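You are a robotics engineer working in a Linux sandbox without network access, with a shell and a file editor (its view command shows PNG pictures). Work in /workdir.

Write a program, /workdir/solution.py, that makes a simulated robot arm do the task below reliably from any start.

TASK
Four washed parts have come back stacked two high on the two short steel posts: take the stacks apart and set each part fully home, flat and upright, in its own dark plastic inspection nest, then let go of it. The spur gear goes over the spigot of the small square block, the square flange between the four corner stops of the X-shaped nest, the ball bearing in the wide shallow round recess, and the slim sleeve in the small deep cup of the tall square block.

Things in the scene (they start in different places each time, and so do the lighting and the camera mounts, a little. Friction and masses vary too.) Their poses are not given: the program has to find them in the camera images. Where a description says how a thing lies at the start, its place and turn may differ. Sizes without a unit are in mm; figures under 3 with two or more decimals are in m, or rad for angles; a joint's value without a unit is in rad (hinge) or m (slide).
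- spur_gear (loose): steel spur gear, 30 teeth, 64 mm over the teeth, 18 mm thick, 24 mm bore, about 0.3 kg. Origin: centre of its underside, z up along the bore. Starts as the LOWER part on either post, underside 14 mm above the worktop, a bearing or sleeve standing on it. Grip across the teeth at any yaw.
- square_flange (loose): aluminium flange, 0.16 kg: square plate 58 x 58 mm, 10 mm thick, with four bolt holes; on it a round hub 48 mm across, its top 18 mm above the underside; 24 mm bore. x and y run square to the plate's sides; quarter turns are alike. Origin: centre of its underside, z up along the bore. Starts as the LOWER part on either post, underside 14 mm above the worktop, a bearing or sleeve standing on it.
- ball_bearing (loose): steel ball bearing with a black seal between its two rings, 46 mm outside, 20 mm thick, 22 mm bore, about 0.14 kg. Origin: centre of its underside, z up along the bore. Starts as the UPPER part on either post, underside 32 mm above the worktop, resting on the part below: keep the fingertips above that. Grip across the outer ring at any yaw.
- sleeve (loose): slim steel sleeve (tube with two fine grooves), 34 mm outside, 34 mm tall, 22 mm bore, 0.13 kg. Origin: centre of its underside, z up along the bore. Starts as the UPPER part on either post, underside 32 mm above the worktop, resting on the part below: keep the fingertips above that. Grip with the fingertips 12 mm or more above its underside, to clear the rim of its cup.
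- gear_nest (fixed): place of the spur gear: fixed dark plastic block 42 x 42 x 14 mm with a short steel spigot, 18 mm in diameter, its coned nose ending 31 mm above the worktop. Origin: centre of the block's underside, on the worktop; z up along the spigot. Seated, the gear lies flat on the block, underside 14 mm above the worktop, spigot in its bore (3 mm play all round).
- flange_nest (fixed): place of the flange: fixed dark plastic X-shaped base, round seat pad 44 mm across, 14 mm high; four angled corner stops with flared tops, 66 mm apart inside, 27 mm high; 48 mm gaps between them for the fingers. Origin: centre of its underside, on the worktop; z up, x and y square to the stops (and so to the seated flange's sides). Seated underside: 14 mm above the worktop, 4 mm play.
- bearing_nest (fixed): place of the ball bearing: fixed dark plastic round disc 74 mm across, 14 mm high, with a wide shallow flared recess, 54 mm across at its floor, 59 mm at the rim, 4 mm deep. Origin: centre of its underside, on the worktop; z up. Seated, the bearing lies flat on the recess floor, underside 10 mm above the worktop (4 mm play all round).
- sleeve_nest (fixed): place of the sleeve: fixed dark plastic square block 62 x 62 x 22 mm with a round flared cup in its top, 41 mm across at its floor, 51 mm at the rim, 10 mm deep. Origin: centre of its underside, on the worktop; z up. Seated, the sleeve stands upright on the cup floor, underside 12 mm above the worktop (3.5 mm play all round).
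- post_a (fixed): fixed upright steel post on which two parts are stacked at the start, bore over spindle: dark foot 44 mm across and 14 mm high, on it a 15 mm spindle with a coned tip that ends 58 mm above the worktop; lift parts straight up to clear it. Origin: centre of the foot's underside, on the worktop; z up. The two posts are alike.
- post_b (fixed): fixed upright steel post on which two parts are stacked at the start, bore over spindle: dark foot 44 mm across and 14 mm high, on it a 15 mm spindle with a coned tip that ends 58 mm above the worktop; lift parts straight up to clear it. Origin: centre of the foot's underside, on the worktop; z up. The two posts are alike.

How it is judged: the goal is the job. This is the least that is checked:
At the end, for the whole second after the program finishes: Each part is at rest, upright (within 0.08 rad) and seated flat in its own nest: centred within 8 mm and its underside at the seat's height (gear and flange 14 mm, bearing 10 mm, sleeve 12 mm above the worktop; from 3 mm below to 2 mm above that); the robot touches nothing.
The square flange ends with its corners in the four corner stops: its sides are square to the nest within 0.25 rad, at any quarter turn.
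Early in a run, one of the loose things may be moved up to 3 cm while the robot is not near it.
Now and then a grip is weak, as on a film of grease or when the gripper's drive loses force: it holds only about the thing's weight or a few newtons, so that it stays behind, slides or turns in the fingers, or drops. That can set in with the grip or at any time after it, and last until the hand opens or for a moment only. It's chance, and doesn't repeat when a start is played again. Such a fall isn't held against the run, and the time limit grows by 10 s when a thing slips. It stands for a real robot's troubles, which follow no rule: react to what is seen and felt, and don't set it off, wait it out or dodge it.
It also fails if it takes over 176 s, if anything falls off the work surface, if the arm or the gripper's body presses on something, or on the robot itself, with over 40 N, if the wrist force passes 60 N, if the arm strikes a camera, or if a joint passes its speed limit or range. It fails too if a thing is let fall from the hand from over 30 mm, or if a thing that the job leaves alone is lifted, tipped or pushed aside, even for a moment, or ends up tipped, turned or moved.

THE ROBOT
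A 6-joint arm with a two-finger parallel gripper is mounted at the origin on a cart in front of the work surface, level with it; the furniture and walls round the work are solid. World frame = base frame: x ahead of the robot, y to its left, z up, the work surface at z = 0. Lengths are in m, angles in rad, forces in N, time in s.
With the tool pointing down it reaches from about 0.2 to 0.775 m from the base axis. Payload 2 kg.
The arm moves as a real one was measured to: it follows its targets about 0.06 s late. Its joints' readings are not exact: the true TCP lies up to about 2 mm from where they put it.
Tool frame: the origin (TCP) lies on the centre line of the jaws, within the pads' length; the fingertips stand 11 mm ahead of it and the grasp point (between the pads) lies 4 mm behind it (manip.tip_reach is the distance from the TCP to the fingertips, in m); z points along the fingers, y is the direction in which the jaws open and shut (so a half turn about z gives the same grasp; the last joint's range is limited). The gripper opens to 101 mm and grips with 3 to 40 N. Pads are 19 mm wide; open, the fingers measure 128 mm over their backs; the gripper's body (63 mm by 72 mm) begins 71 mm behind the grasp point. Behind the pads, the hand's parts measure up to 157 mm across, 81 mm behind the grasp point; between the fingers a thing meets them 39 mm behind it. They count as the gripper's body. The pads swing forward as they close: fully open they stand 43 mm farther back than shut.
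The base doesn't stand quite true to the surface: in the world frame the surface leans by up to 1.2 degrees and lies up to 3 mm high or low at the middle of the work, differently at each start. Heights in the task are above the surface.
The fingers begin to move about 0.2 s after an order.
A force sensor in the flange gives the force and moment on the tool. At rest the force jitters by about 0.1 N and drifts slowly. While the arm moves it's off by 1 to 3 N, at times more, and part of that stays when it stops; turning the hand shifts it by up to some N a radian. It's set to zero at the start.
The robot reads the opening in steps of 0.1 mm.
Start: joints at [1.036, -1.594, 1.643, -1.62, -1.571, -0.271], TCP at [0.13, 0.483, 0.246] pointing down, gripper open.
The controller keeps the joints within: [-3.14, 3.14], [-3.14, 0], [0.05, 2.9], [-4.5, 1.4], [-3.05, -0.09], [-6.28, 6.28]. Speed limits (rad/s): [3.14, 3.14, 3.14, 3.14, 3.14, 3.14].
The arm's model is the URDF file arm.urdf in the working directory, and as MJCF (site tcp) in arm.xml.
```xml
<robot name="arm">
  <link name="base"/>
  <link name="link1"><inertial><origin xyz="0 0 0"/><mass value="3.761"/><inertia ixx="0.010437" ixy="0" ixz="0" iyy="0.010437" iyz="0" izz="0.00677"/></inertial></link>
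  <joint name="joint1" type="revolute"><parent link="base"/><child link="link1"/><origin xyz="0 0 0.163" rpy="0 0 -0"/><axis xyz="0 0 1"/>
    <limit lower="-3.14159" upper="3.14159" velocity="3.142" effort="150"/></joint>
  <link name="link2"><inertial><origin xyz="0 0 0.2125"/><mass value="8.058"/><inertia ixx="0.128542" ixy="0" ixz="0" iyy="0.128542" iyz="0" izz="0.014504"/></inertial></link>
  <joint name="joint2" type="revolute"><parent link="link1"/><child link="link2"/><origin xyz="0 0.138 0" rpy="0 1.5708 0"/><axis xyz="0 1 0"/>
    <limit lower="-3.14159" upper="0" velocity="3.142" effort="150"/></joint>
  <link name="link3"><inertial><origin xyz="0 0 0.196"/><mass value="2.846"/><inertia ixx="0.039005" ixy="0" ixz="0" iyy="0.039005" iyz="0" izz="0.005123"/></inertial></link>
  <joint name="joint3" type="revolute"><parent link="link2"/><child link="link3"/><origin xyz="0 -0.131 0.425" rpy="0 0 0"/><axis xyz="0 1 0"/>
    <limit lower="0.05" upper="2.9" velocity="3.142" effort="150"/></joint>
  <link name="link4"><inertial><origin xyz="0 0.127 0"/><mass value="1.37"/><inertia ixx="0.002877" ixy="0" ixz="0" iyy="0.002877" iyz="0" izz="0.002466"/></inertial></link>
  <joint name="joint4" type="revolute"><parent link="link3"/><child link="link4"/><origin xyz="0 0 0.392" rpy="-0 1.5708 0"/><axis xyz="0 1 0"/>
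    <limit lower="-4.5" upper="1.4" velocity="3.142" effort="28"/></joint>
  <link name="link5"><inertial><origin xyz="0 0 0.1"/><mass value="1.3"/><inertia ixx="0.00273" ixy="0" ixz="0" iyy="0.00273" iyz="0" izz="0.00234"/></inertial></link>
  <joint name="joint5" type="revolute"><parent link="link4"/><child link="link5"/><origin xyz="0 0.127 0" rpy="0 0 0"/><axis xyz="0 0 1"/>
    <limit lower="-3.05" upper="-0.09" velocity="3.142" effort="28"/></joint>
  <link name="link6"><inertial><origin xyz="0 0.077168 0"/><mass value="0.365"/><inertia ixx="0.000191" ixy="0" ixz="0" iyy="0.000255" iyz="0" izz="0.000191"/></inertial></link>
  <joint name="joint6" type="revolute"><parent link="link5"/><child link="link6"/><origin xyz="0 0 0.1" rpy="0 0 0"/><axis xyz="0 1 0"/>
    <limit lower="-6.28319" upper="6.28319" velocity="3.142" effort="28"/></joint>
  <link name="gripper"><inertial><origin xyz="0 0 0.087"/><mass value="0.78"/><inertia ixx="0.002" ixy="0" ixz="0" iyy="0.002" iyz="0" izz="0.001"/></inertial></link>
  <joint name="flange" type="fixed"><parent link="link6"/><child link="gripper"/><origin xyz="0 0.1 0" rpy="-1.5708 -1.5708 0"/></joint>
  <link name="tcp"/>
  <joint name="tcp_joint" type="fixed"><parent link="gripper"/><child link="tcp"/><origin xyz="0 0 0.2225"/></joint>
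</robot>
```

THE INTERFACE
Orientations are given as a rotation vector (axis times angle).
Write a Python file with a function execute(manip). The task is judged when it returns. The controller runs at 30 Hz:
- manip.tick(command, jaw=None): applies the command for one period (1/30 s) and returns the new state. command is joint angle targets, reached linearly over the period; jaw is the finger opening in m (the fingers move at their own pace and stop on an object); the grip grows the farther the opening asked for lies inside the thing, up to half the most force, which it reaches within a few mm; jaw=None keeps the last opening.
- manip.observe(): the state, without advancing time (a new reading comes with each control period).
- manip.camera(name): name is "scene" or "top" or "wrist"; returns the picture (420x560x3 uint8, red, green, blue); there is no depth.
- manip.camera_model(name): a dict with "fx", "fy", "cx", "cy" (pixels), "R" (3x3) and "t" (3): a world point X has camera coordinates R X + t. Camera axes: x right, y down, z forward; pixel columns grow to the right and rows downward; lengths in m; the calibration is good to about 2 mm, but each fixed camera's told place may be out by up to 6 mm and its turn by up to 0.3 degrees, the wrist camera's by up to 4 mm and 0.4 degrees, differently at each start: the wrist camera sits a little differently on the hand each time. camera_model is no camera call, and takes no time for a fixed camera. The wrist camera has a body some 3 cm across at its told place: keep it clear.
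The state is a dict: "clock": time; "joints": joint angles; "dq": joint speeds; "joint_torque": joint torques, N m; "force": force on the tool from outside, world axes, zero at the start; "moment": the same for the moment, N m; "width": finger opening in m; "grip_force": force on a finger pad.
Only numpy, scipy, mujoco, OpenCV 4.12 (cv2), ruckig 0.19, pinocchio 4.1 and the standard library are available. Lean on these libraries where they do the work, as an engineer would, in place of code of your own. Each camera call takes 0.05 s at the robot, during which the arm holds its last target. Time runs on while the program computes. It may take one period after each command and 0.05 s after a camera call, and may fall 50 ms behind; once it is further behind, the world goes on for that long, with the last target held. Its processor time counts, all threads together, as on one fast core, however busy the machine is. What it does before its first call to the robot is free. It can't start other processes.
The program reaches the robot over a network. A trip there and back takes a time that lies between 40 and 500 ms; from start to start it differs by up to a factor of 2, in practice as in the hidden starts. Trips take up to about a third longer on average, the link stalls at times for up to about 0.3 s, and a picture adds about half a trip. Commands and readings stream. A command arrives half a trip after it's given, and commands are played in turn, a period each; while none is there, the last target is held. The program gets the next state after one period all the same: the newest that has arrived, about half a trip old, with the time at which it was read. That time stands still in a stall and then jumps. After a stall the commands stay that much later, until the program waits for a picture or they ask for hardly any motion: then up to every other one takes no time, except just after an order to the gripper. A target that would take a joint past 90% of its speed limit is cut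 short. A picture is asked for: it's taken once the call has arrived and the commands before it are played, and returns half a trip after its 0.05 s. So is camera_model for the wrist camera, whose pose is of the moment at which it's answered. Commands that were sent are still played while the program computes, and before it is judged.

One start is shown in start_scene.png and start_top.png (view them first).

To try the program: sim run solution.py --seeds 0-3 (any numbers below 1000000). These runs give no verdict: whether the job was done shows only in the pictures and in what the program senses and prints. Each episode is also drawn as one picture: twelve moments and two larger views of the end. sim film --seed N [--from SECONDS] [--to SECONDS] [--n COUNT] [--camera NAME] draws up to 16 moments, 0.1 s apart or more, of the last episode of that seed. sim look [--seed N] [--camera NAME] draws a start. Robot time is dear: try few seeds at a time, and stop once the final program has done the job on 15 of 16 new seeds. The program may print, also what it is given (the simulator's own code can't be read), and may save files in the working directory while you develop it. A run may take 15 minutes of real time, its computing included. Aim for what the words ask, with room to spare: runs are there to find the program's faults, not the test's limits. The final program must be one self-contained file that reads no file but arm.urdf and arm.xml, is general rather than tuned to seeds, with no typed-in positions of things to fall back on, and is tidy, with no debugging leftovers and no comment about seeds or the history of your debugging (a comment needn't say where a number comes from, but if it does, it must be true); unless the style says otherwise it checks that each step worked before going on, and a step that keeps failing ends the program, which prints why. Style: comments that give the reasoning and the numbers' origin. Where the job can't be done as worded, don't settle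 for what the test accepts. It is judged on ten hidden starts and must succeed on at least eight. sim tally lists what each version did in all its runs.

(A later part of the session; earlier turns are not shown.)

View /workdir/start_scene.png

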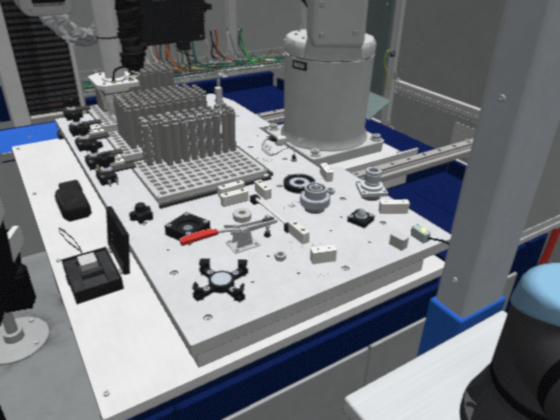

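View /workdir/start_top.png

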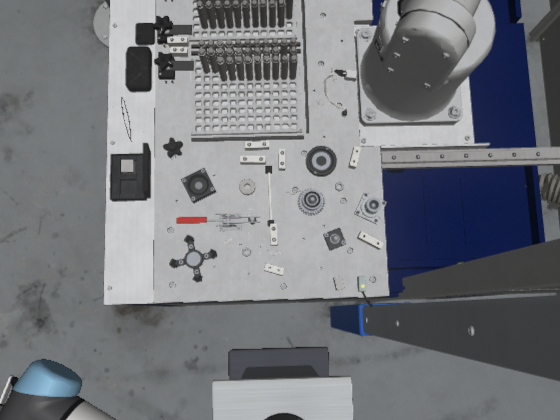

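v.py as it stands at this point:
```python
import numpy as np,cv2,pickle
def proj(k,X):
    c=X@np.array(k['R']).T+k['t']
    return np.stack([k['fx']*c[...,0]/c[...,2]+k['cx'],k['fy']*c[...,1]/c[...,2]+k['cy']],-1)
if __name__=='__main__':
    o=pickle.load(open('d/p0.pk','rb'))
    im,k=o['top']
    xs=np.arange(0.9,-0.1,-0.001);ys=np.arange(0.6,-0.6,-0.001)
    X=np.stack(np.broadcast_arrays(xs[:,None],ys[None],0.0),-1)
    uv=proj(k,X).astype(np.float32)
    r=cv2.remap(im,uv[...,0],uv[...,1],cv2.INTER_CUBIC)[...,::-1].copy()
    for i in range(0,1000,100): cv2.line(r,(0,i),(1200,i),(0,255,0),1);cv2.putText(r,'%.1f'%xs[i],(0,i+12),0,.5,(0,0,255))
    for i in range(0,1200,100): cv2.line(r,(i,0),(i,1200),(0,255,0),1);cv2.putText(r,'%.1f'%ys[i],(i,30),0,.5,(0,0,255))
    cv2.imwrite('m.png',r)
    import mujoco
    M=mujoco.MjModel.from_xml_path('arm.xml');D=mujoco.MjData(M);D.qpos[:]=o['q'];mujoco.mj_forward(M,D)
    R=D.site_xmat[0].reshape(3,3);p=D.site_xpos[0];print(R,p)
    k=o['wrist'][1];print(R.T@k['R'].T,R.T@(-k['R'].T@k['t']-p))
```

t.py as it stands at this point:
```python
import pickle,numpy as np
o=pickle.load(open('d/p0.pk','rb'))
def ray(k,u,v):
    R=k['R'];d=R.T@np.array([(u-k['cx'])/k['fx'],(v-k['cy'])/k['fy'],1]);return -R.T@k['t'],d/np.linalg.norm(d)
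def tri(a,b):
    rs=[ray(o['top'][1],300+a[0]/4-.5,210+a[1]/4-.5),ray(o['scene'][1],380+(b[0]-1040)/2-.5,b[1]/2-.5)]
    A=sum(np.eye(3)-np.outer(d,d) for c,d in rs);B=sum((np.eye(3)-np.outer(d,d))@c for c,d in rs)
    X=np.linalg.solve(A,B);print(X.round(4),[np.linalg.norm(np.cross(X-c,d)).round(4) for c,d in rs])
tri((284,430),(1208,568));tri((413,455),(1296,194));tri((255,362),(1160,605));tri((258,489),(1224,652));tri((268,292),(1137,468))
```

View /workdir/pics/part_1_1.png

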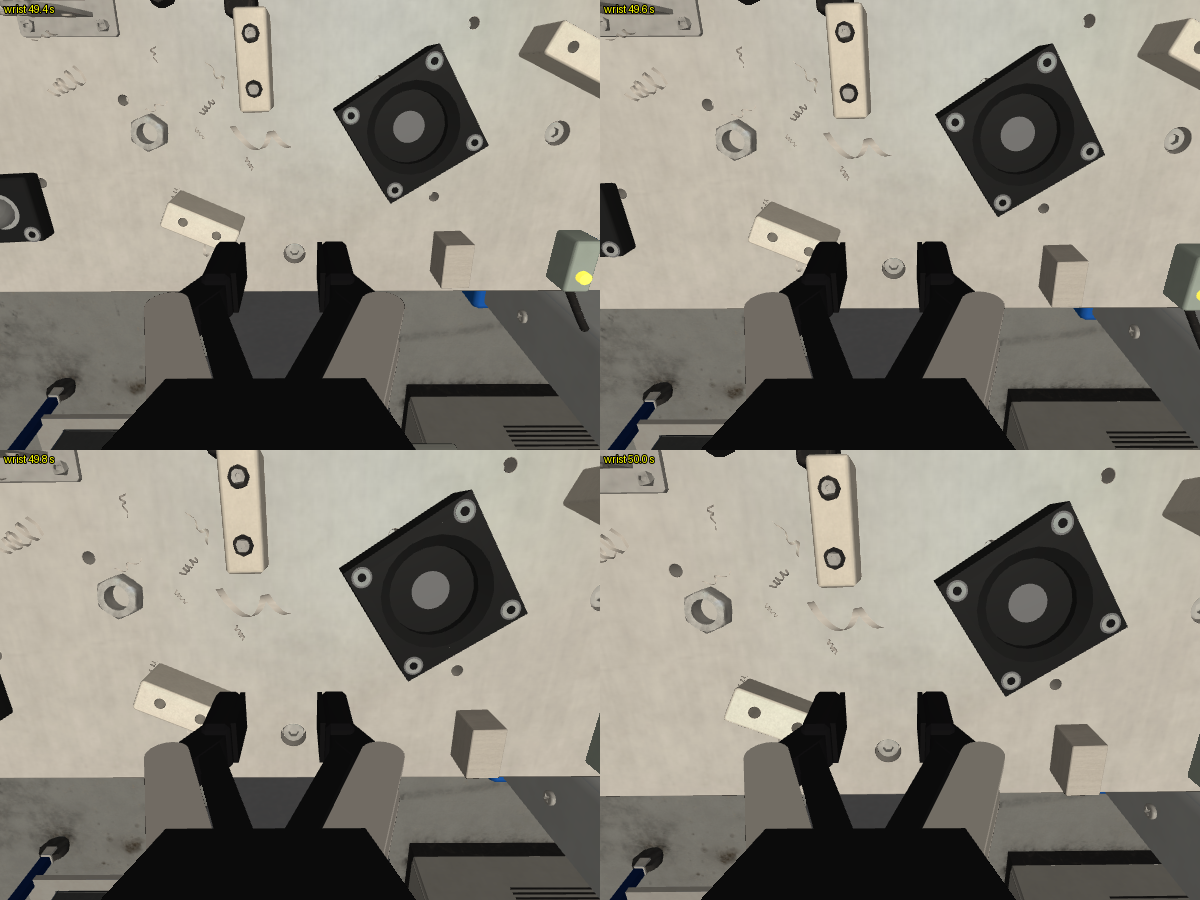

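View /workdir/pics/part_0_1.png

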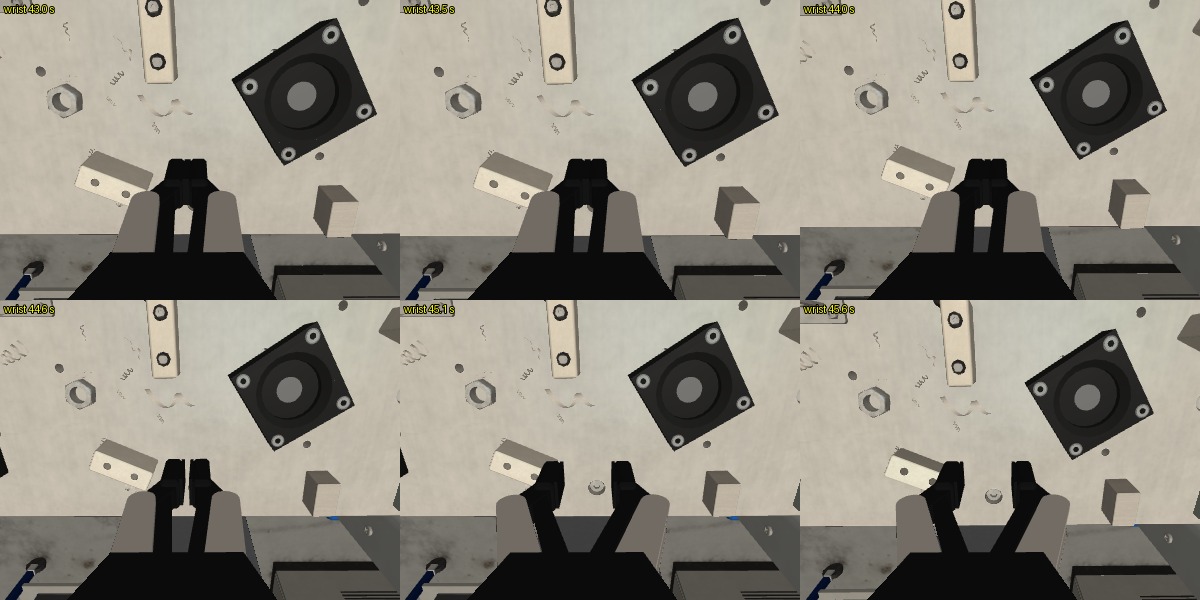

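```bash
cd /workdir; cat lib0.py > p2.py; cat >> p2.py <<'E'
def execute(m):
    a=A(m)
    a.shot('t','top');a.shot('s','scene')
    a.go((.45,.18,.2),0)
    for p,y in [((.5,.2),0),((.5,.2),1.57),((.5,.2),3),((.5,.2),-1.57),((.42,.12),0),((.45,-.02),0),((.57,-.06),0),((.57,-.06),-1.57),((.62,-.06),-3)]:
        a.go((*p,.12),y);a.shot('v')
    pickle.dump(a.shots,open('d/p2.pk','wb'))
    for p,z0,z1 in [((.513,.205),.085,.04),((.57,.024),.05,.022)]:
        a.go((*p,.12),0);a.wait(1,0);a.go((*p,z0),0);a.wait(.4);f0=np.mean([a.wait(.04)['force'] for _ in range(5)],0);z=z0
        while z>z1:
            z-=.00015;a.q=ik(np.array([*p,z]),down(0),a.q);st=m.tick(a.q)
            if np.linalg.norm(st['force']-f0)>4:break
        print(p,z,st['force']-f0,st['clock']);a.q=ik(np.array([*p,z+.001]),down(0),a.q);a.shot('touch')
        a.go((*p,.12),0)
    a.go((.62,0,.12),0);q=a.q.copy();q[0]=-.43;a.mj(q,1);t0=a.wait(.5)['joint_torque'][0]
    for i in range(330):
        a.q=a.q.copy();a.q[0]-=.0004;st=m.tick(a.q)
        if i%20==0:print(a.q[0],st['joint_torque'][0])
        if i==15:t0=st['joint_torque'][0]
        if i>15 and abs(st['joint_torque'][0]-t0)>3:print('hit',a.q[0],st['joints'][0],st['joint_torque']);break
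    a.q[0]+=.004;a.shot('p','top')
    pickle.dump(a.shots,open('d/p2.pk','wb'))
E
sim run p2.py --seeds 19; python3 -c "
import pickle,cv2,numpy as np
S=pickle.load(open('d/p2.pk','rb'))
I=[s['im'][...,::-1] for s in S];I=I[1:7]+I[-3:]
cv2.imwrite('m.png',np.vstack([np.hstack(I[i:i+3]) for i in range(0,9,3)]))"
```

View /workdir/m.png

```text
seed 19: stopped at 59.30 s: the arm or the gripper's body pressed on something with over 40 N (arm forearm on door_post_c0) (59.3 s)
  peaks (forces smoothed over 0.04 s; joint_speed as a share of its limit): {'wrist_N': 21.18, 'joint_speed': 0.6}
  printed:
    (0.513, 0.205) 0.06625000000000034 [-1.9075 -0.2787  5.4004] 34.5917
    (0.57, 0.024) 0.021950000000000282 [0.2077 0.2116 0.1011] 45.7667
    -0.4304 -0.376365873104541
    -0.43840000000000023 -0.4292866781428788
    -0.44640000000000046 -0.4304040584195109
    -0.4544000000000007 -0.4829856911887459
    -0.4624000000000009 -0.4290179371604813
    -0.47040000000000115 -0.5050331849406658
    -0.4784000000000014 -0.4763044963908417
    -0.4864000000000016 -0.534928076685974
    -0.49440000000000184 -0.3844729953751498
    -0.5024000000000017 -0.43442432121523933
    -0.5104000000000009 -0.5091782997832185
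    -0.5184 -0.48863218087776095
    -0.5263999999999991 -0.49047604472609946
    -0.5343999999999982 -0.500997802868437
    hit -0.5399999999999976 -0.534216 [ -4.3192 -35.8768 -21.3119  -2.4179   0.0188  -0.0319]
seed 19 drawn, picture: /workdir/pics/film_4_19.png
1 run
```

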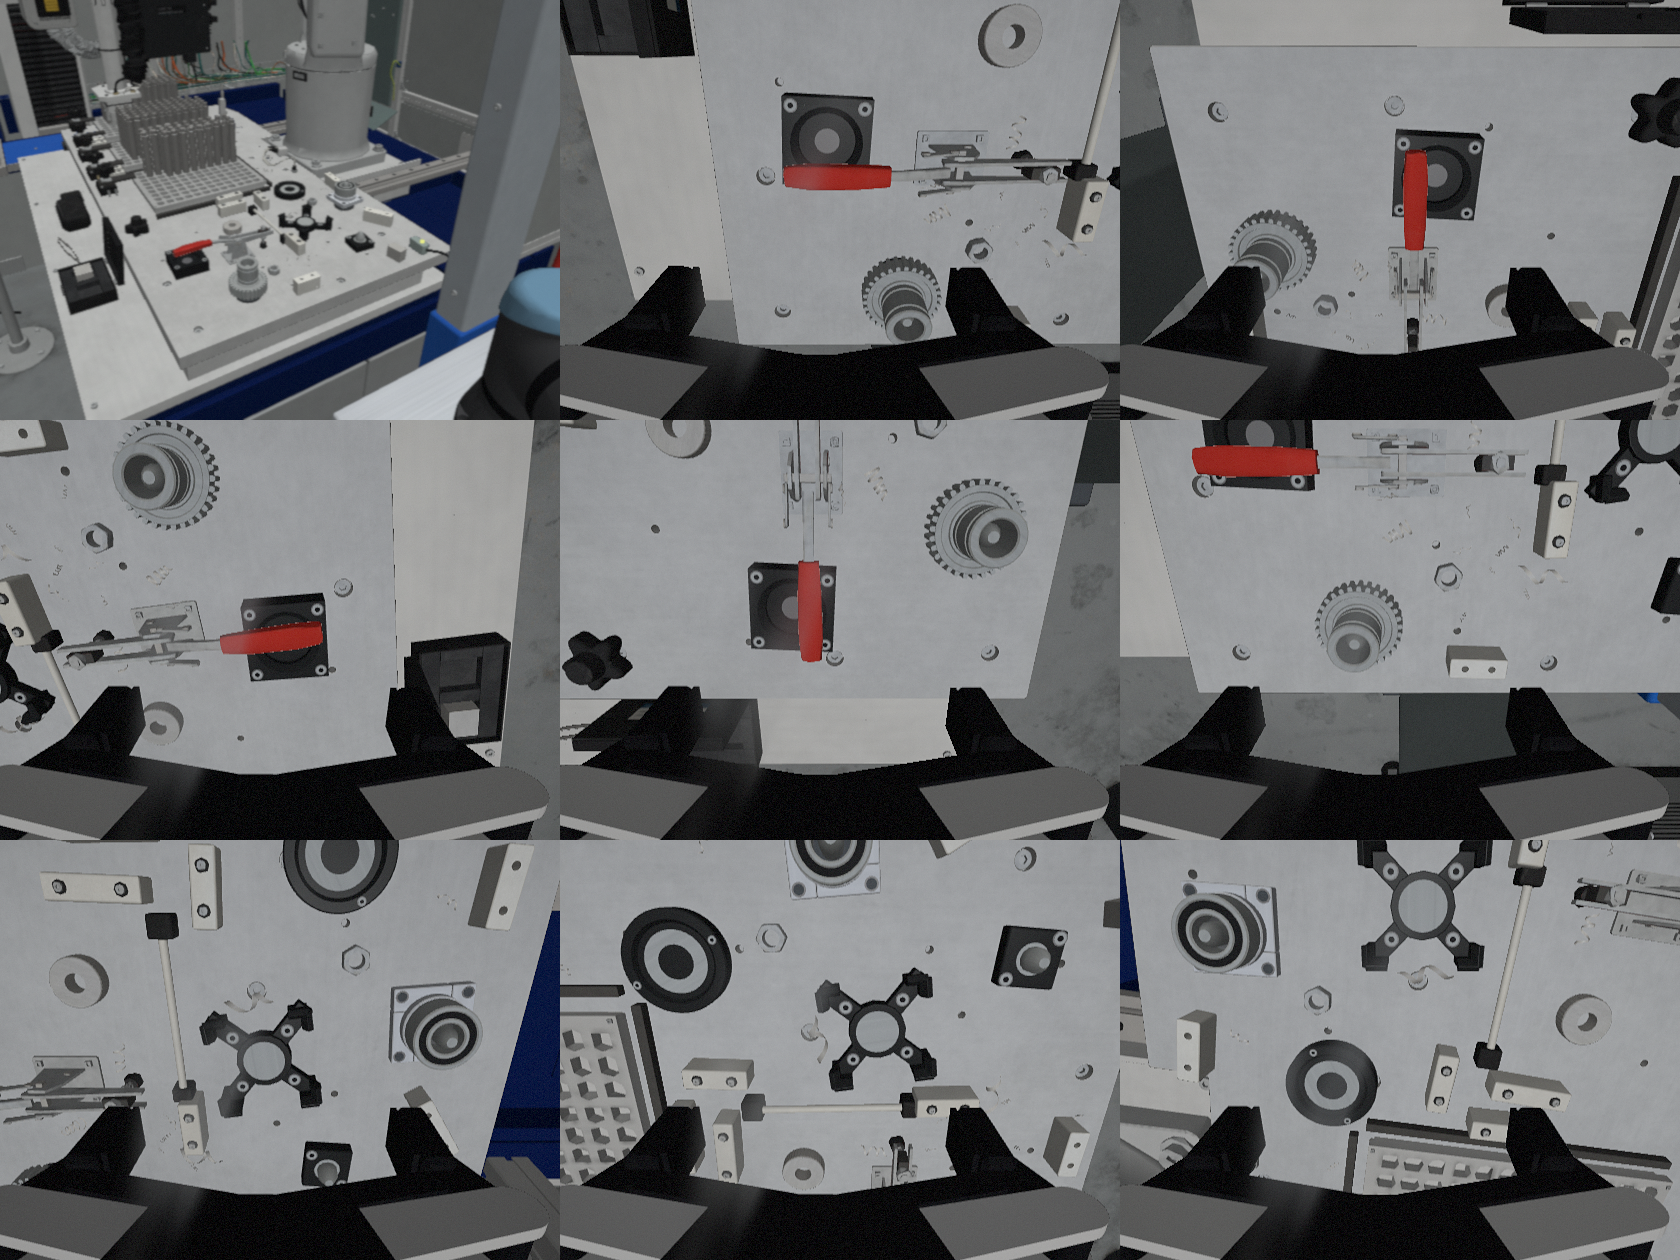

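```bash
cd /workdir; (for s in $(seq 50 129); do f=$(sim look --seed $s --camera top | awk '{print $2}'); mv $f L/$s.png; done >/dev/null 2>&1 &) ; cat > t.py <<'E'
import pickle,cv2,numpy as np
from v import proj
S=pickle.load(open('d/p1.pk','rb'));S2=pickle.load(open('d/p2.pk','rb'))
def rect(s,c,z,h=.05,r=.0002):
    g=np.arange(-h,h,r)[:500]
    X=np.stack(np.broadcast_arrays(c[0]-g[:,None],c[1]-g[None],z),-1);uv=proj(s['k'],X).astype(np.float32)
    o=cv2.remap(s['im'],uv[...,0],uv[...,1],cv2.INTER_CUBIC)[...,::-1]
    return cv2.convertScaleAbs(o,alpha=1.4)
def bp(s,u,v,z):
    k=s['k'];R=k['R'];d=R.T@np.array([(u-k['cx'])/k['fx'],(v-k['cy'])/k['fy'],1]);c=-R.T@k['t'];return c+d*(z-c[2])/d[2]
L=[(S[0],284,185,.014),(S[9],325,190,.022),(S[6],283,182,.010),(S[8],421,183,.014),(S[2],283,200,.066),(S[2],283,185,.032),(S[4],279,207,.052),(S[4],279,190,.024),(S2[4],165,55,.032)]
I=[rect(s,bp(s,u,v,z+.002),z+.002) for s,u,v,z in L]
cv2.imwrite('m.png',np.vstack([np.hstack(I[i:i+3]) for i in range(0,9,3)]))
E
python3 t.py
```

View /workdir/m.png

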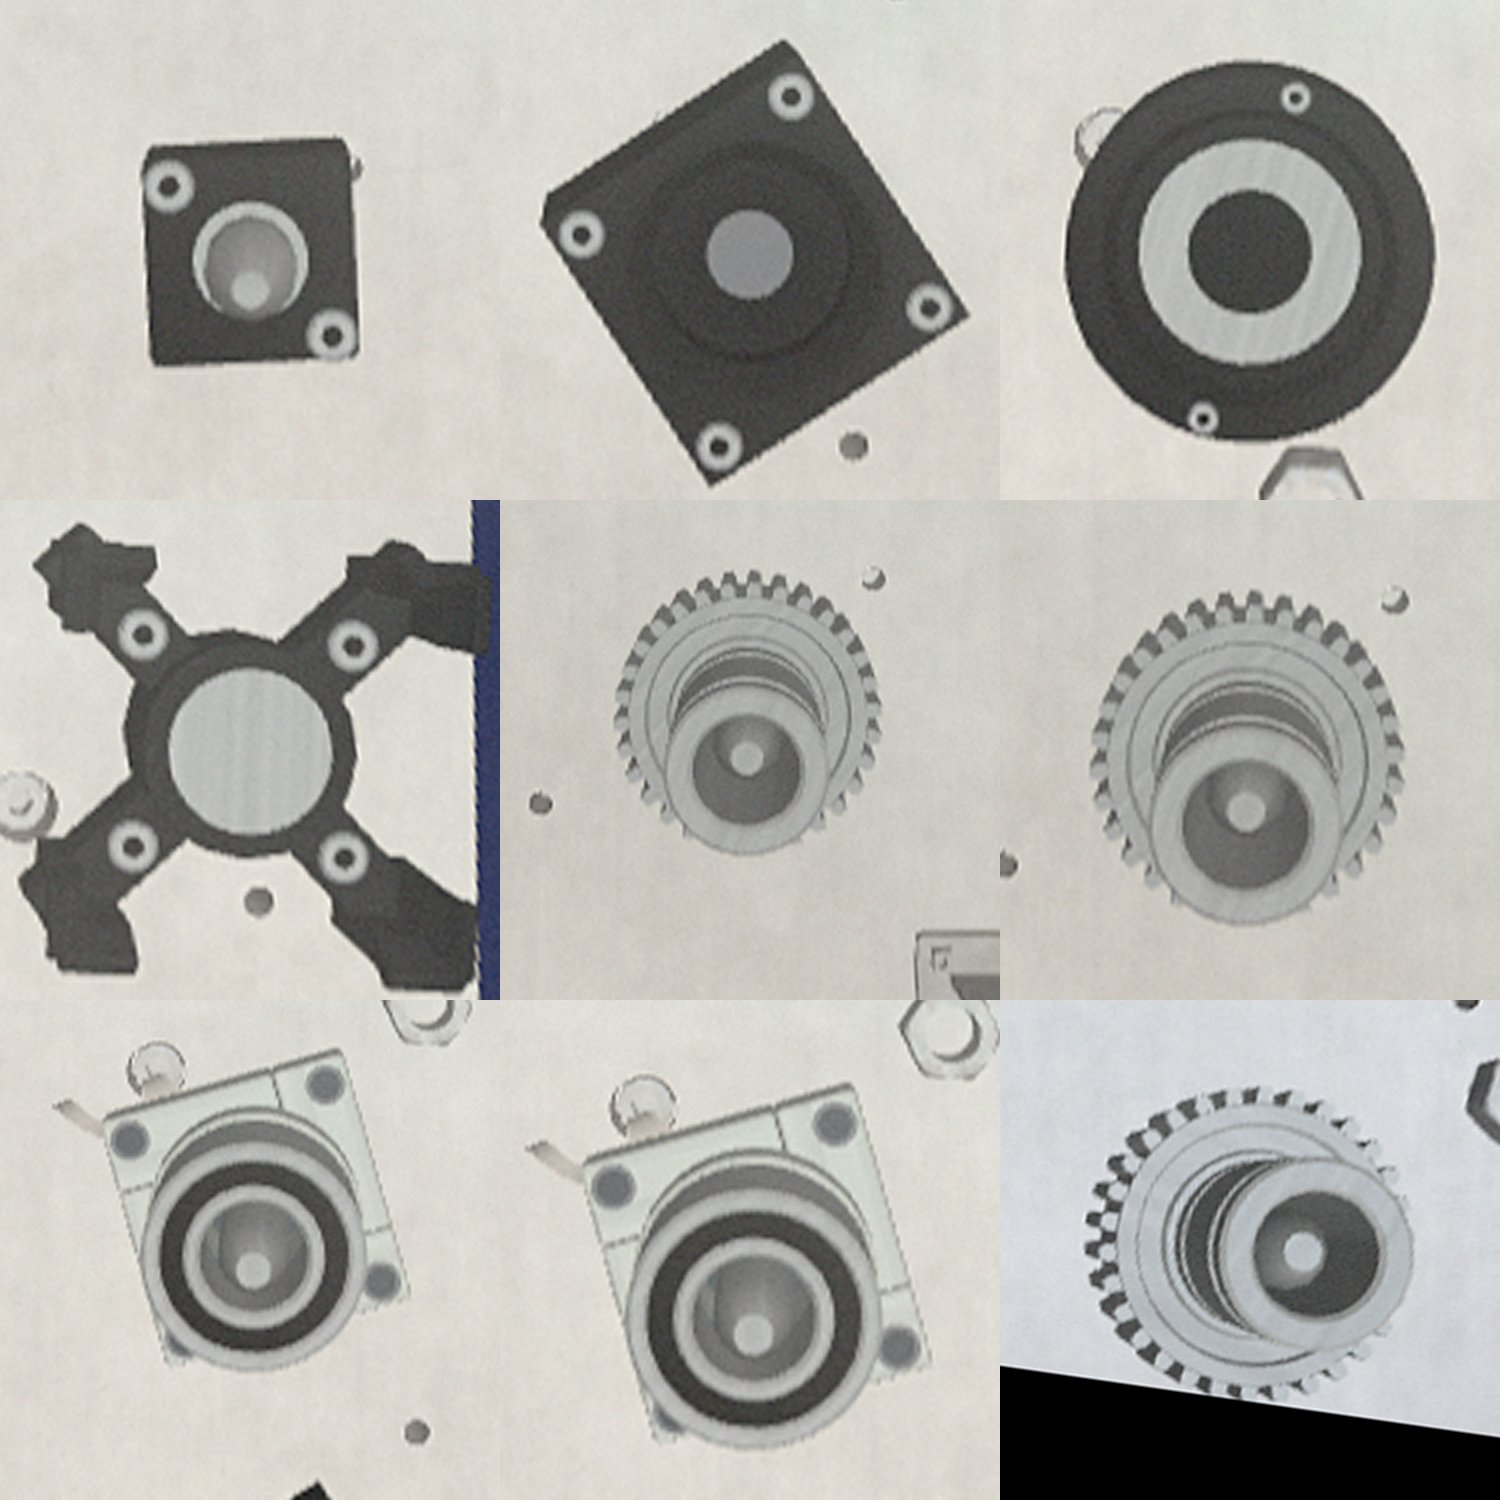

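```bash
cd /workdir; mkdir -p src; cat > src/a_geom.py <<'E'
from dataclasses import dataclass, field

import cv2
import numpy as np
import pinocchio as pin
import ruckig
from scipy.optimize import least_squares
from scipy.spatial import cKDTree

cv2.setNumThreads(1)  # all threads' time is charged, so more of them gain nothing

MM = 1e-3
PERIOD = 1 / 30


class StepFailed(Exception):
    """A step cannot be done, or kept failing; the message says why."""


# ---------------------------------------------------------------- geometry
# A pose is (x, y, z, yaw, pitch, roll) in the worktop frame: the base frame,
# leaned and shifted so that the real worktop is z = 0.

def pose(x, y, z, yaw=0.0, pitch=0.0, roll=0.0):
    return np.array([x, y, z, yaw, pitch, roll], float)


def rigid(rotation, shift):
    frame = np.eye(4)
    frame[:3, :3], frame[:3, 3] = rotation, shift
    return frame


def frame_of(p):
    return rigid(pin.rpy.rpyToMatrix(p[5], p[4], p[3]), p[:3])


def pose_of(frame):
    return np.r_[frame[:3, 3], pin.rpy.matrixToRpy(frame[:3, :3].copy())[::-1]]


def moved(frame, points):
    return points @ frame[:3, :3].T + frame[:3, 3]


def wrap(angle, turn=2 * np.pi):
    return (angle + turn / 2) % turn - turn / 2


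def lean(p):
    """Angle between a pose's z axis and the worktop's normal."""
    return np.arccos(np.cos(p[4]) * np.cos(p[5]))


# The "hand" frame is the tool frame turned half round x, so that its z points
# up and a hand that points straight down has zero pitch and roll.
FLIP = np.diag([1.0, -1.0, -1.0, 1.0])


class Kinematics:
    def __init__(self):
        self.model = pin.buildModelFromUrdf("arm.urdf")
        self.data = self.model.createData()
        self.tcp = self.model.getFrameId("tcp")

    def hand(self, q):
        pin.framesForwardKinematics(self.model, self.data, q)
        return self.data.oMf[self.tcp].homogeneous @ FLIP

    def solve(self, hand, seed):
        """Newton's method from the seed; None if the pose is out of reach."""
        q = seed.copy()
        for _ in range(40):
            now = self.hand(q)
            error = np.r_[hand[:3, 3] - now[:3, 3], pin.log3(hand[:3, :3] @ now[:3, :3].T)]
            if np.abs(error).max() < 1e-6:
                room = np.minimum(q - self.model.lowerPositionLimit,
                                  self.model.upperPositionLimit - q)
                return q if room.min() > 0.05 else None
            jacobian = pin.computeFrameJacobian(self.model, self.data, q, self.tcp,
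                                                pin.LOCAL_WORLD_ALIGNED)
            step = np.linalg.solve(jacobian, error)
            q += step / max(1.0, np.abs(step).max() / 0.5)
        return None

    def spheres(self, q):
        """Centres (base frame) and radii of spheres round forearm, wrist and hand.

        Forearm and wrist sizes were scaled from top-camera pictures of the arm;
        the hand's 157 mm span is from the task, the camera's place from its model.
        """
        hand = self.hand(q)
        elbow, wrist = self.data.oMi[3].translation, self.data.oMi[4].homogeneous
        centres = np.vstack([
            np.linspace(elbow, wrist[:3, 3], 20),
            moved(wrist, np.array([[0, -0.025, 0]])),
            moved(hand, np.array([[0, 0, 0.32], [0, 0, 0.2], [0, 0, 0.085], [0.085, 0, 0.163]]))])
        return centres, np.r_[np.full(20, 0.038), 0.046, 0.055, 0.055, 0.08, 0.03]


# ------------------------------------------------------------- edge models
# Each row is a point on a visible edge (x, y, z) and the direction across the
# edge from dark to bright (nx, ny). Outlines and heights are from the task; the
# inserts, screw heads, seal and bolt holes were measured in wrist pictures.

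BRIGHT, DARK = -1, 1  # what a ring encloses, compared with what is outside it


def ring(radius, z, inside, centre=(0, 0)):
    angle = np.linspace(0, 2 * np.pi, max(8, int(2.5 * radius)), endpoint=False)
    out = np.c_[np.cos(angle), np.sin(angle)]
    return np.c_[(centre + radius * out) * MM, np.full(len(out), z * MM), inside * out]


def line(a, b, z):
    """An edge from a to b that is bright on its right."""
    along = np.subtract(b, a)
    length = np.linalg.norm(along)
    count = int(length / 3) + 1
    across = np.tile([along[1] / length, -along[0] / length], (count, 1))
    return np.c_[np.linspace(a, b, count) * MM, np.full(count, z * MM), across]


def turned(edges, yaw):
    turn = np.array([[np.cos(yaw), np.sin(yaw)], [-np.sin(yaw), np.cos(yaw)]])
    return np.c_[edges[:, :2] @ turn, edges[:, 2], edges[:, 3:] @ turn]


def repeated(times, *edges):
    return np.vstack([turned(np.vstack(edges), 2 * np.pi * i / times) for i in range(times)])


@dataclass(eq=False)
class Nest:
    name: str
    marks: np.ndarray    # flat, crisp edges: good for measuring
    outline: np.ndarray  # merges with the dark side walls: only good for finding
    symmetry: float      # the turn after which it looks the same; 0 if round
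    seat: float
    pose: np.ndarray = None


def make_nests():
    return [
        Nest("gear nest", np.vstack([ring(11.3, 14.3, BRIGHT), repeated(2, ring(4.8, 14.3, BRIGHT, (15.5, 15.5)))]),
             repeated(4, line((21, -19), (21, 19), 14)), np.pi, 14 * MM),
        Nest("flange nest", np.vstack([ring(16, 14, BRIGHT), repeated(4, ring(4.8, 8, BRIGHT, (20.5, 20.5)))]),
             repeated(4, line((22, -6), (22, 6), 14), line((22, 11), (33, 22), 8), line((22, 33), (11, 22), 8),
                      line((39, 25), (39, 38), 22), line((38, 39), (25, 39), 22)), np.pi / 2, 14 * MM),
        Nest("bearing nest", np.vstack([ring(12, 10, DARK), ring(22, 10, BRIGHT)]), ring(37, 14, DARK), 0, 10 * MM),
        Nest("sleeve nest", np.vstack([ring(9, 12, BRIGHT), repeated(4, ring(4.4, 22, BRIGHT, (24.5, 24.5)))]),
             repeated(4, line((31, -29), (31, 29), 22)), np.pi / 2, 12 * MM)]
E
cat > src/b_vision.py <<'E'


# ------------------------------------------------------------------ vision

# The stretch of worktop that is searched: x from, x to, y from, y to.
WORK_AREA = (0.30, 0.76, -0.28, 0.34)
MIDDLE = np.array([0.53, 0.03, 0.0])


@dataclass(eq=False)
class View:
    image: np.ndarray
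    lens: np.ndarray   # 3 x 3 camera matrix
    told: np.ndarray   # told camera frame: on the hand (wrist) or on the base (fixed)
    q: np.ndarray      # joint angles; None for a fixed camera
    clear: np.ndarray  # 1 where the robot's own hand does not block the picture
    grey: np.ndarray = field(init=False)

    def __post_init__(self):
        # Log brightness makes an edge's strength independent of the lighting;
        # the offset keeps sensor noise in the blacks from looking like edges.
        grey = cv2.cvtColor(self.image, cv2.COLOR_RGB2GRAY).astype(np.float32)
        self.grey = cv2.GaussianBlur(grey, (0, 0), 0.7) / np.percentile(grey[::4, ::4], 85).astype(np.float32)


class Calibration:
    """What the robot isn't told exactly, as corrections to what it is told."""

    WORKTOP, WRIST, TOP, JOINTS, FOCAL = slice(0, 3), slice(3, 9), slice(9, 15), slice(15, 19), 19
    # Expected size of each correction, from the tolerances in the task.
    SPREAD = np.r_[0.015, 0.015, 3 * MM, [0.005] * 3, [3 * MM] * 3,
                   [0.004] * 3, [4 * MM] * 3, [0.0015] * 4, 0.004]

    def __init__(self, kinematics, values=None):
        self.kinematics = kinematics
        self.values = v = np.zeros(len(self.SPREAD)) if values is None else values
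        slope = pin.exp3(np.r_[v[self.WORKTOP][:2], 0])
        self.to_base = rigid(slope, MIDDLE - slope @ MIDDLE + [0, 0, v[self.WORKTOP][2]])
        self.from_base = np.linalg.inv(self.to_base)
        self.wrist = rigid(pin.exp3(v[self.WRIST][:3]), v[self.WRIST][3:])
        self.top = rigid(pin.exp3(v[self.TOP][:3]), v[self.TOP][3:])
        # Errors of the first and last joints can't be told from turns of the
        # whole scene and of the camera mount, and are absorbed by those.
        self.offsets = np.r_[0, v[self.JOINTS], 0]

    def hand(self, q):
        return self.from_base @ self.kinematics.hand(q + self.offsets)

    def joints(self, hand_pose, seed):
        q = self.kinematics.solve(self.to_base @ frame_of(hand_pose), seed + self.offsets)
        return None if q is None else q - self.offsets

    def camera(self, view):
        if view.q is None:
            return self.from_base @ view.told @ self.top
        return self.hand(view.q) @ view.told @ self.wrist

    def projection(self, view):
        zoom = 1 + (0 if view.q is None else self.values[self.FOCAL])
        return (view.lens * [zoom, zoom, 1]) @ np.linalg.inv(self.camera(view))[:3]


def project(projection, points):
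    ray = points @ projection[:, :3].T + projection[:, 3]
    return ray[..., :2] / ray[..., 2:]


def sample(image, pixels):
    pixels = pixels.astype(np.float32)
    return cv2.remap(image, pixels[..., 0], pixels[..., 1], cv2.INTER_LINEAR)


class Grid:
    """A raster over part of the worktop: columns along x, rows along y."""

    def __init__(self, area, cell):
        self.corner, self.cell = np.array([area[0], area[2]]), cell
        self.size = (int((area[1] - area[0]) / cell) + 1, int((area[3] - area[2]) / cell) + 1)

    def rectify(self, image, projection, z):
        """The picture as it falls on the level plane at height z."""
        plane = np.array([[self.cell, 0, self.corner[0]], [0, self.cell, self.corner[1]],
                          [0, 0, z], [0, 0, 1]])
        return cv2.warpPerspective(image, projection @ plane, self.size,
                                   flags=cv2.INTER_LINEAR | cv2.WARP_INVERSE_MAP)

    def place(self, row, column):
        return self.corner + self.cell * np.stack([column, row], -1)


def around(p, reach):
    return p[0] - reach, p[0] + reach, p[1] - reach, p[1] + reach


def yaws_of(thing):
    """Trial turns 7.5 degrees apart: at most 2 mm off at a radius of 30 mm."""
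    return np.arange(0, thing.symmetry - 1e-6, np.pi / 24) if thing.symmetry else [0.0]


def search(calibration, views, edges, area, z=0.0, yaws=(0.0,), cell=1 * MM, count=1):
    """The best (score, pose) matches of an upright edge model within an area.

    The views' brightness gradients are laid on the planes of the model's edges
    and averaged, so only things at the right height add up. Gradients saturate,
    so that a score (1 at most) counts matching edges rather than contrast.
    """
    half = int(np.linalg.norm(edges[:, :2], axis=1).max() / cell) + 2
    grid = Grid(np.add(area, half * cell * np.array([-1, 1, -1, 1])), cell)
    projections = [calibration.projection(view) for view in views]
    scores = np.zeros((len(yaws), grid.size[1], grid.size[0]), np.float32)
    for level in np.unique(edges[:, 2]):
        total, seen = 0, 0
        for view, projection in zip(views, projections):
            flat = grid.rectify(view.grey, projection, z + level)
            clear = cv2.erode(grid.rectify(view.clear, projection, z + level), None, iterations=2)
            slope = np.array([cv2.Sobel(flat, -1, 1, 0), cv2.Sobel(flat, -1, 0, 1)])
            total = total + slope * (clear / (cv2.magnitude(*slope) + 0.25))
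            seen = seen + clear
        slope = total / np.maximum(seen, min(2, len(views)))
        for score, yaw in zip(scores, yaws):
            layer = turned(edges[edges[:, 2] == level], yaw)
            column, row = np.round(layer[:, :2] / cell).astype(int).T + half
            for axis in range(2):
                kernel = np.zeros((2 * half + 1,) * 2, np.float32)
                np.add.at(kernel, (row, column), layer[:, 3 + axis] / len(edges))
                score += cv2.filter2D(slope[axis], -1, kernel)
    scores = scores[:, half:-half, half:-half]
    found, apart = [], int(15 * MM / cell)
    for _ in range(count):
        turn, row, column = np.unravel_index(scores.argmax(), scores.shape)
        found.append((float(scores[turn, row, column]),
                      pose(*grid.place(row + half, column + half), z, yaws[turn])))
        scores[:, max(0, row - apart):row + apart, max(0, column - apart):column + apart] = -1
    return found


@dataclass(eq=False)
class Sighting:
    """Model points of one thing, and where their edges lie in one view."""
    view: View
    points: np.ndarray
    pixels: np.ndarray
    across: np.ndarray
    expected: int  # how many points were in sight, found or not

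    def misses(self, projection, frame):
        return ((project(projection @ frame, self.points) - self.pixels) * self.across).sum(1)


def sight(calibration, view, edges, p, reach):
    """Find each model edge to a fraction of a pixel, up to `reach` pixels away."""
    projection = calibration.projection(view) @ frame_of(p)
    points = edges[:, :3]
    pixels = project(projection, points)
    along = project(projection, points + 0.1 * MM * np.c_[-edges[:, 4], edges[:, 3], 0 * edges[:, 2]])
    along -= pixels
    across = np.c_[-along[:, 1], along[:, 0]] / np.linalg.norm(along, axis=1)[:, None]
    steps = np.arange(-reach - 1, reach + 1.01, 0.5)
    probes = pixels[:, None] + steps[:, None] * across[:, None]
    visible = sample(view.clear, probes).min(1) > 0
    profile = sample(view.grey, probes)
    rise = profile[:, 2:] - profile[:, :-2]
    peak = rise[:, 1:-1].argmax(1) + 1
    before, top, after = (rise[np.arange(len(peak)), peak + i] for i in (-1, 0, 1))
    good = visible & (top > 0.035) & (top >= before) & (top >= after)
    offset = steps[peak + 1] + 0.25 * (after - before) / np.maximum(2 * top - before - after, 1e-6)
    pixels = pixels + offset[:, None] * across
    return Sighting(view, points[good], pixels[good], across[good], int(visible.sum()))


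def soften(misses):
    """Cauchy loss, as residuals: an edge over half a pixel off counts less and less."""
    return np.sign(misses) * 0.5 * np.sqrt(np.log1p((misses / 0.5) ** 2))


def adjust(calibration, nests, sightings):
    """Bundle adjustment: the calibration and nest poses that explain all sightings."""
    split = len(Calibration.SPREAD)
    scale = np.r_[Calibration.SPREAD, [20 * MM, 20 * MM, 0.3] * len(nests)]
    prior = np.r_[np.zeros(split), np.ravel([nest.pose[[0, 1, 3]] for nest in nests])]
    views = {s.view for _, s in sightings}

    def unpack(x):
        values = prior + x * scale
        poses = [pose(a, b, 0, yaw) for a, b, yaw in values[split:].reshape(-1, 3)]
        return Calibration(calibration.kinematics, values[:split]), poses

    def residuals(x):
        trial, poses = unpack(x)
        frames = {nest: frame_of(p) for nest, p in zip(nests, poses)}
        projections = {view: trial.projection(view) for view in views}
        misses = [s.misses(projections[s.view], frames[nest]) for nest, s in sightings]
        return np.r_[soften(np.concatenate(misses)), 0.5 * x]

    start = np.r_[calibration.values / Calibration.SPREAD, np.zeros(3 * len(nests))]
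    result = least_squares(residuals, start, max_nfev=25, ftol=1e-4)
    calibration, poses = unpack(result.x)
    for nest, p in zip(nests, poses):
        nest.pose = p
    return calibration, float(np.median(np.abs(result.fun[:-len(start)])))
E
cat > h.py <<'E'
import pickle,time
exec(open('src/a_geom.py').read()+open('src/b_vision.py').read())
np.set_printoptions(precision=4,suppress=True,linewidth=170)
KIN=Kinematics()
def mkview(s):
    k=s['k'];K=np.array([[k['fx'],0,k['cx']],[0,k['fy'],k['cy']],[0,0,1]]);T=np.linalg.inv(rigid(k['R'],k['t']));cl=np.ones((420,560),np.uint8)
    if s['c']=='wrist':
        cl[335:]=0;cl[262:,:150]=0;cl[262:,380:]=0
        return View(s['im'],K,np.linalg.inv(KIN.hand(s['q']))@T,s['q'],cl)
    return View(s['im'],K,T,None,cl)
E
cat > t_top.py <<'E'
from h import *
import glob
im0,k0=pickle.load(open('d/p0.pk','rb'))['top'];v0=mkview(dict(im=im0,k=k0,c='top'));C=Calibration(KIN)
sift=cv2.SIFT_create(contrastThreshold=.01);mask=np.zeros((420,560),np.uint8);mask[30:300,105:480]=1
kp0,d0=sift.detectAndCompute(im0,mask);H0=np.linalg.inv(C.projection(v0)[:,[0,1,3]])
out={}
for f in sorted(glob.glob('L/*.png'),key=lambda f:int(f[2:-4])):
    im=cv2.imread(f)[...,::-1].copy();kp,d=sift.detectAndCompute(im,None)
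    m=[a for a,b in cv2.BFMatcher().knnMatch(d0,d,k=2) if a.distance<.75*b.distance]
    H,_=cv2.findHomography(np.array([kp0[a.queryIdx].pt for a in m]),np.array([kp[a.trainIdx].pt for a in m]),cv2.RANSAC,1.0)
    w=cv2.warpPerspective(im,H,(560,420),flags=cv2.INTER_CUBIC|cv2.WARP_INVERSE_MAP)
    out[int(f[2:-4])]=w
pickle.dump(out,open('d/tops.pk','wb'))
E
cat > t_top2.py <<'E'
from h import *
im0,k0=pickle.load(open('d/p0.pk','rb'))['top'];C=Calibration(KIN)
T=pickle.load(open('d/tops.pk','rb'));R={}
for s,im in T.items():
    v=mkview(dict(im=im,k=k0,c='top'));t=time.time()
    R[s]=[search(C,[v],np.vstack([n.marks,n.outline]),WORK_AREA,0,yaws_of(n),1.5*MM,2) for n in make_nests()]
print(len(T),time.time()-t)
for i in range(4):
    a=np.array([[s,r[i][0][0],r[i][1][0]] for s,r in R.items()]);print(i,a[:,1].min(),a[:,2].max(),a[np.argsort(a[:,1]-a[:,2])[:4]].round(2).tolist())
med=np.median(np.array(list(T.values())),0).astype(np.uint8);g=Grid((.28,.78,-.3,.36),.0005)
o=g.rectify(med,C.projection(v),0)[...,::-1].copy()
for s,r in R.items():
    for i,c in enumerate([(0,0,255),(0,160,0),(255,0,0),(255,0,255)]): cv2.circle(o,tuple(((r[i][0][1][:2]-g.corner)/g.cell).astype(int).tolist()),5,c,-1)
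cv2.imwrite('m.png',o.transpose(1,0,2)[::-1,::-1]);pickle.dump(R,open('d/topres.pk','wb'))
E
sleep 120; python3 t_top.py; python3 t_top2.py
```

View /workdir/m.png

```text
120 1.9888381958007812
0 0.4347590208053589 0.39298465847969055 [[16.0, 0.43, 0.36], [23.0, 0.52, 0.36], [61.0, 0.54, 0.37], [64.0, 0.54, 0.37]]
1 0.503020703792572 0.3177817165851593 [[99.0, 0.5, 0.25], [58.0, 0.57, 0.28], [32.0, 0.59, 0.3], [75.0, 0.55, 0.25]]
2 0.6705644130706787 0.3402111530303955 [[58.0, 0.68, 0.29], [61.0, 0.67, 0.24], [60.0, 0.7, 0.26], [116.0, 0.73, 0.25]]
3 0.49037420749664307 0.31763529777526855 [[75.0, 0.49, 0.28], [55.0, 0.52, 0.31], [118.0, 0.54, 0.31], [35.0, 0.53, 0.29]]
```

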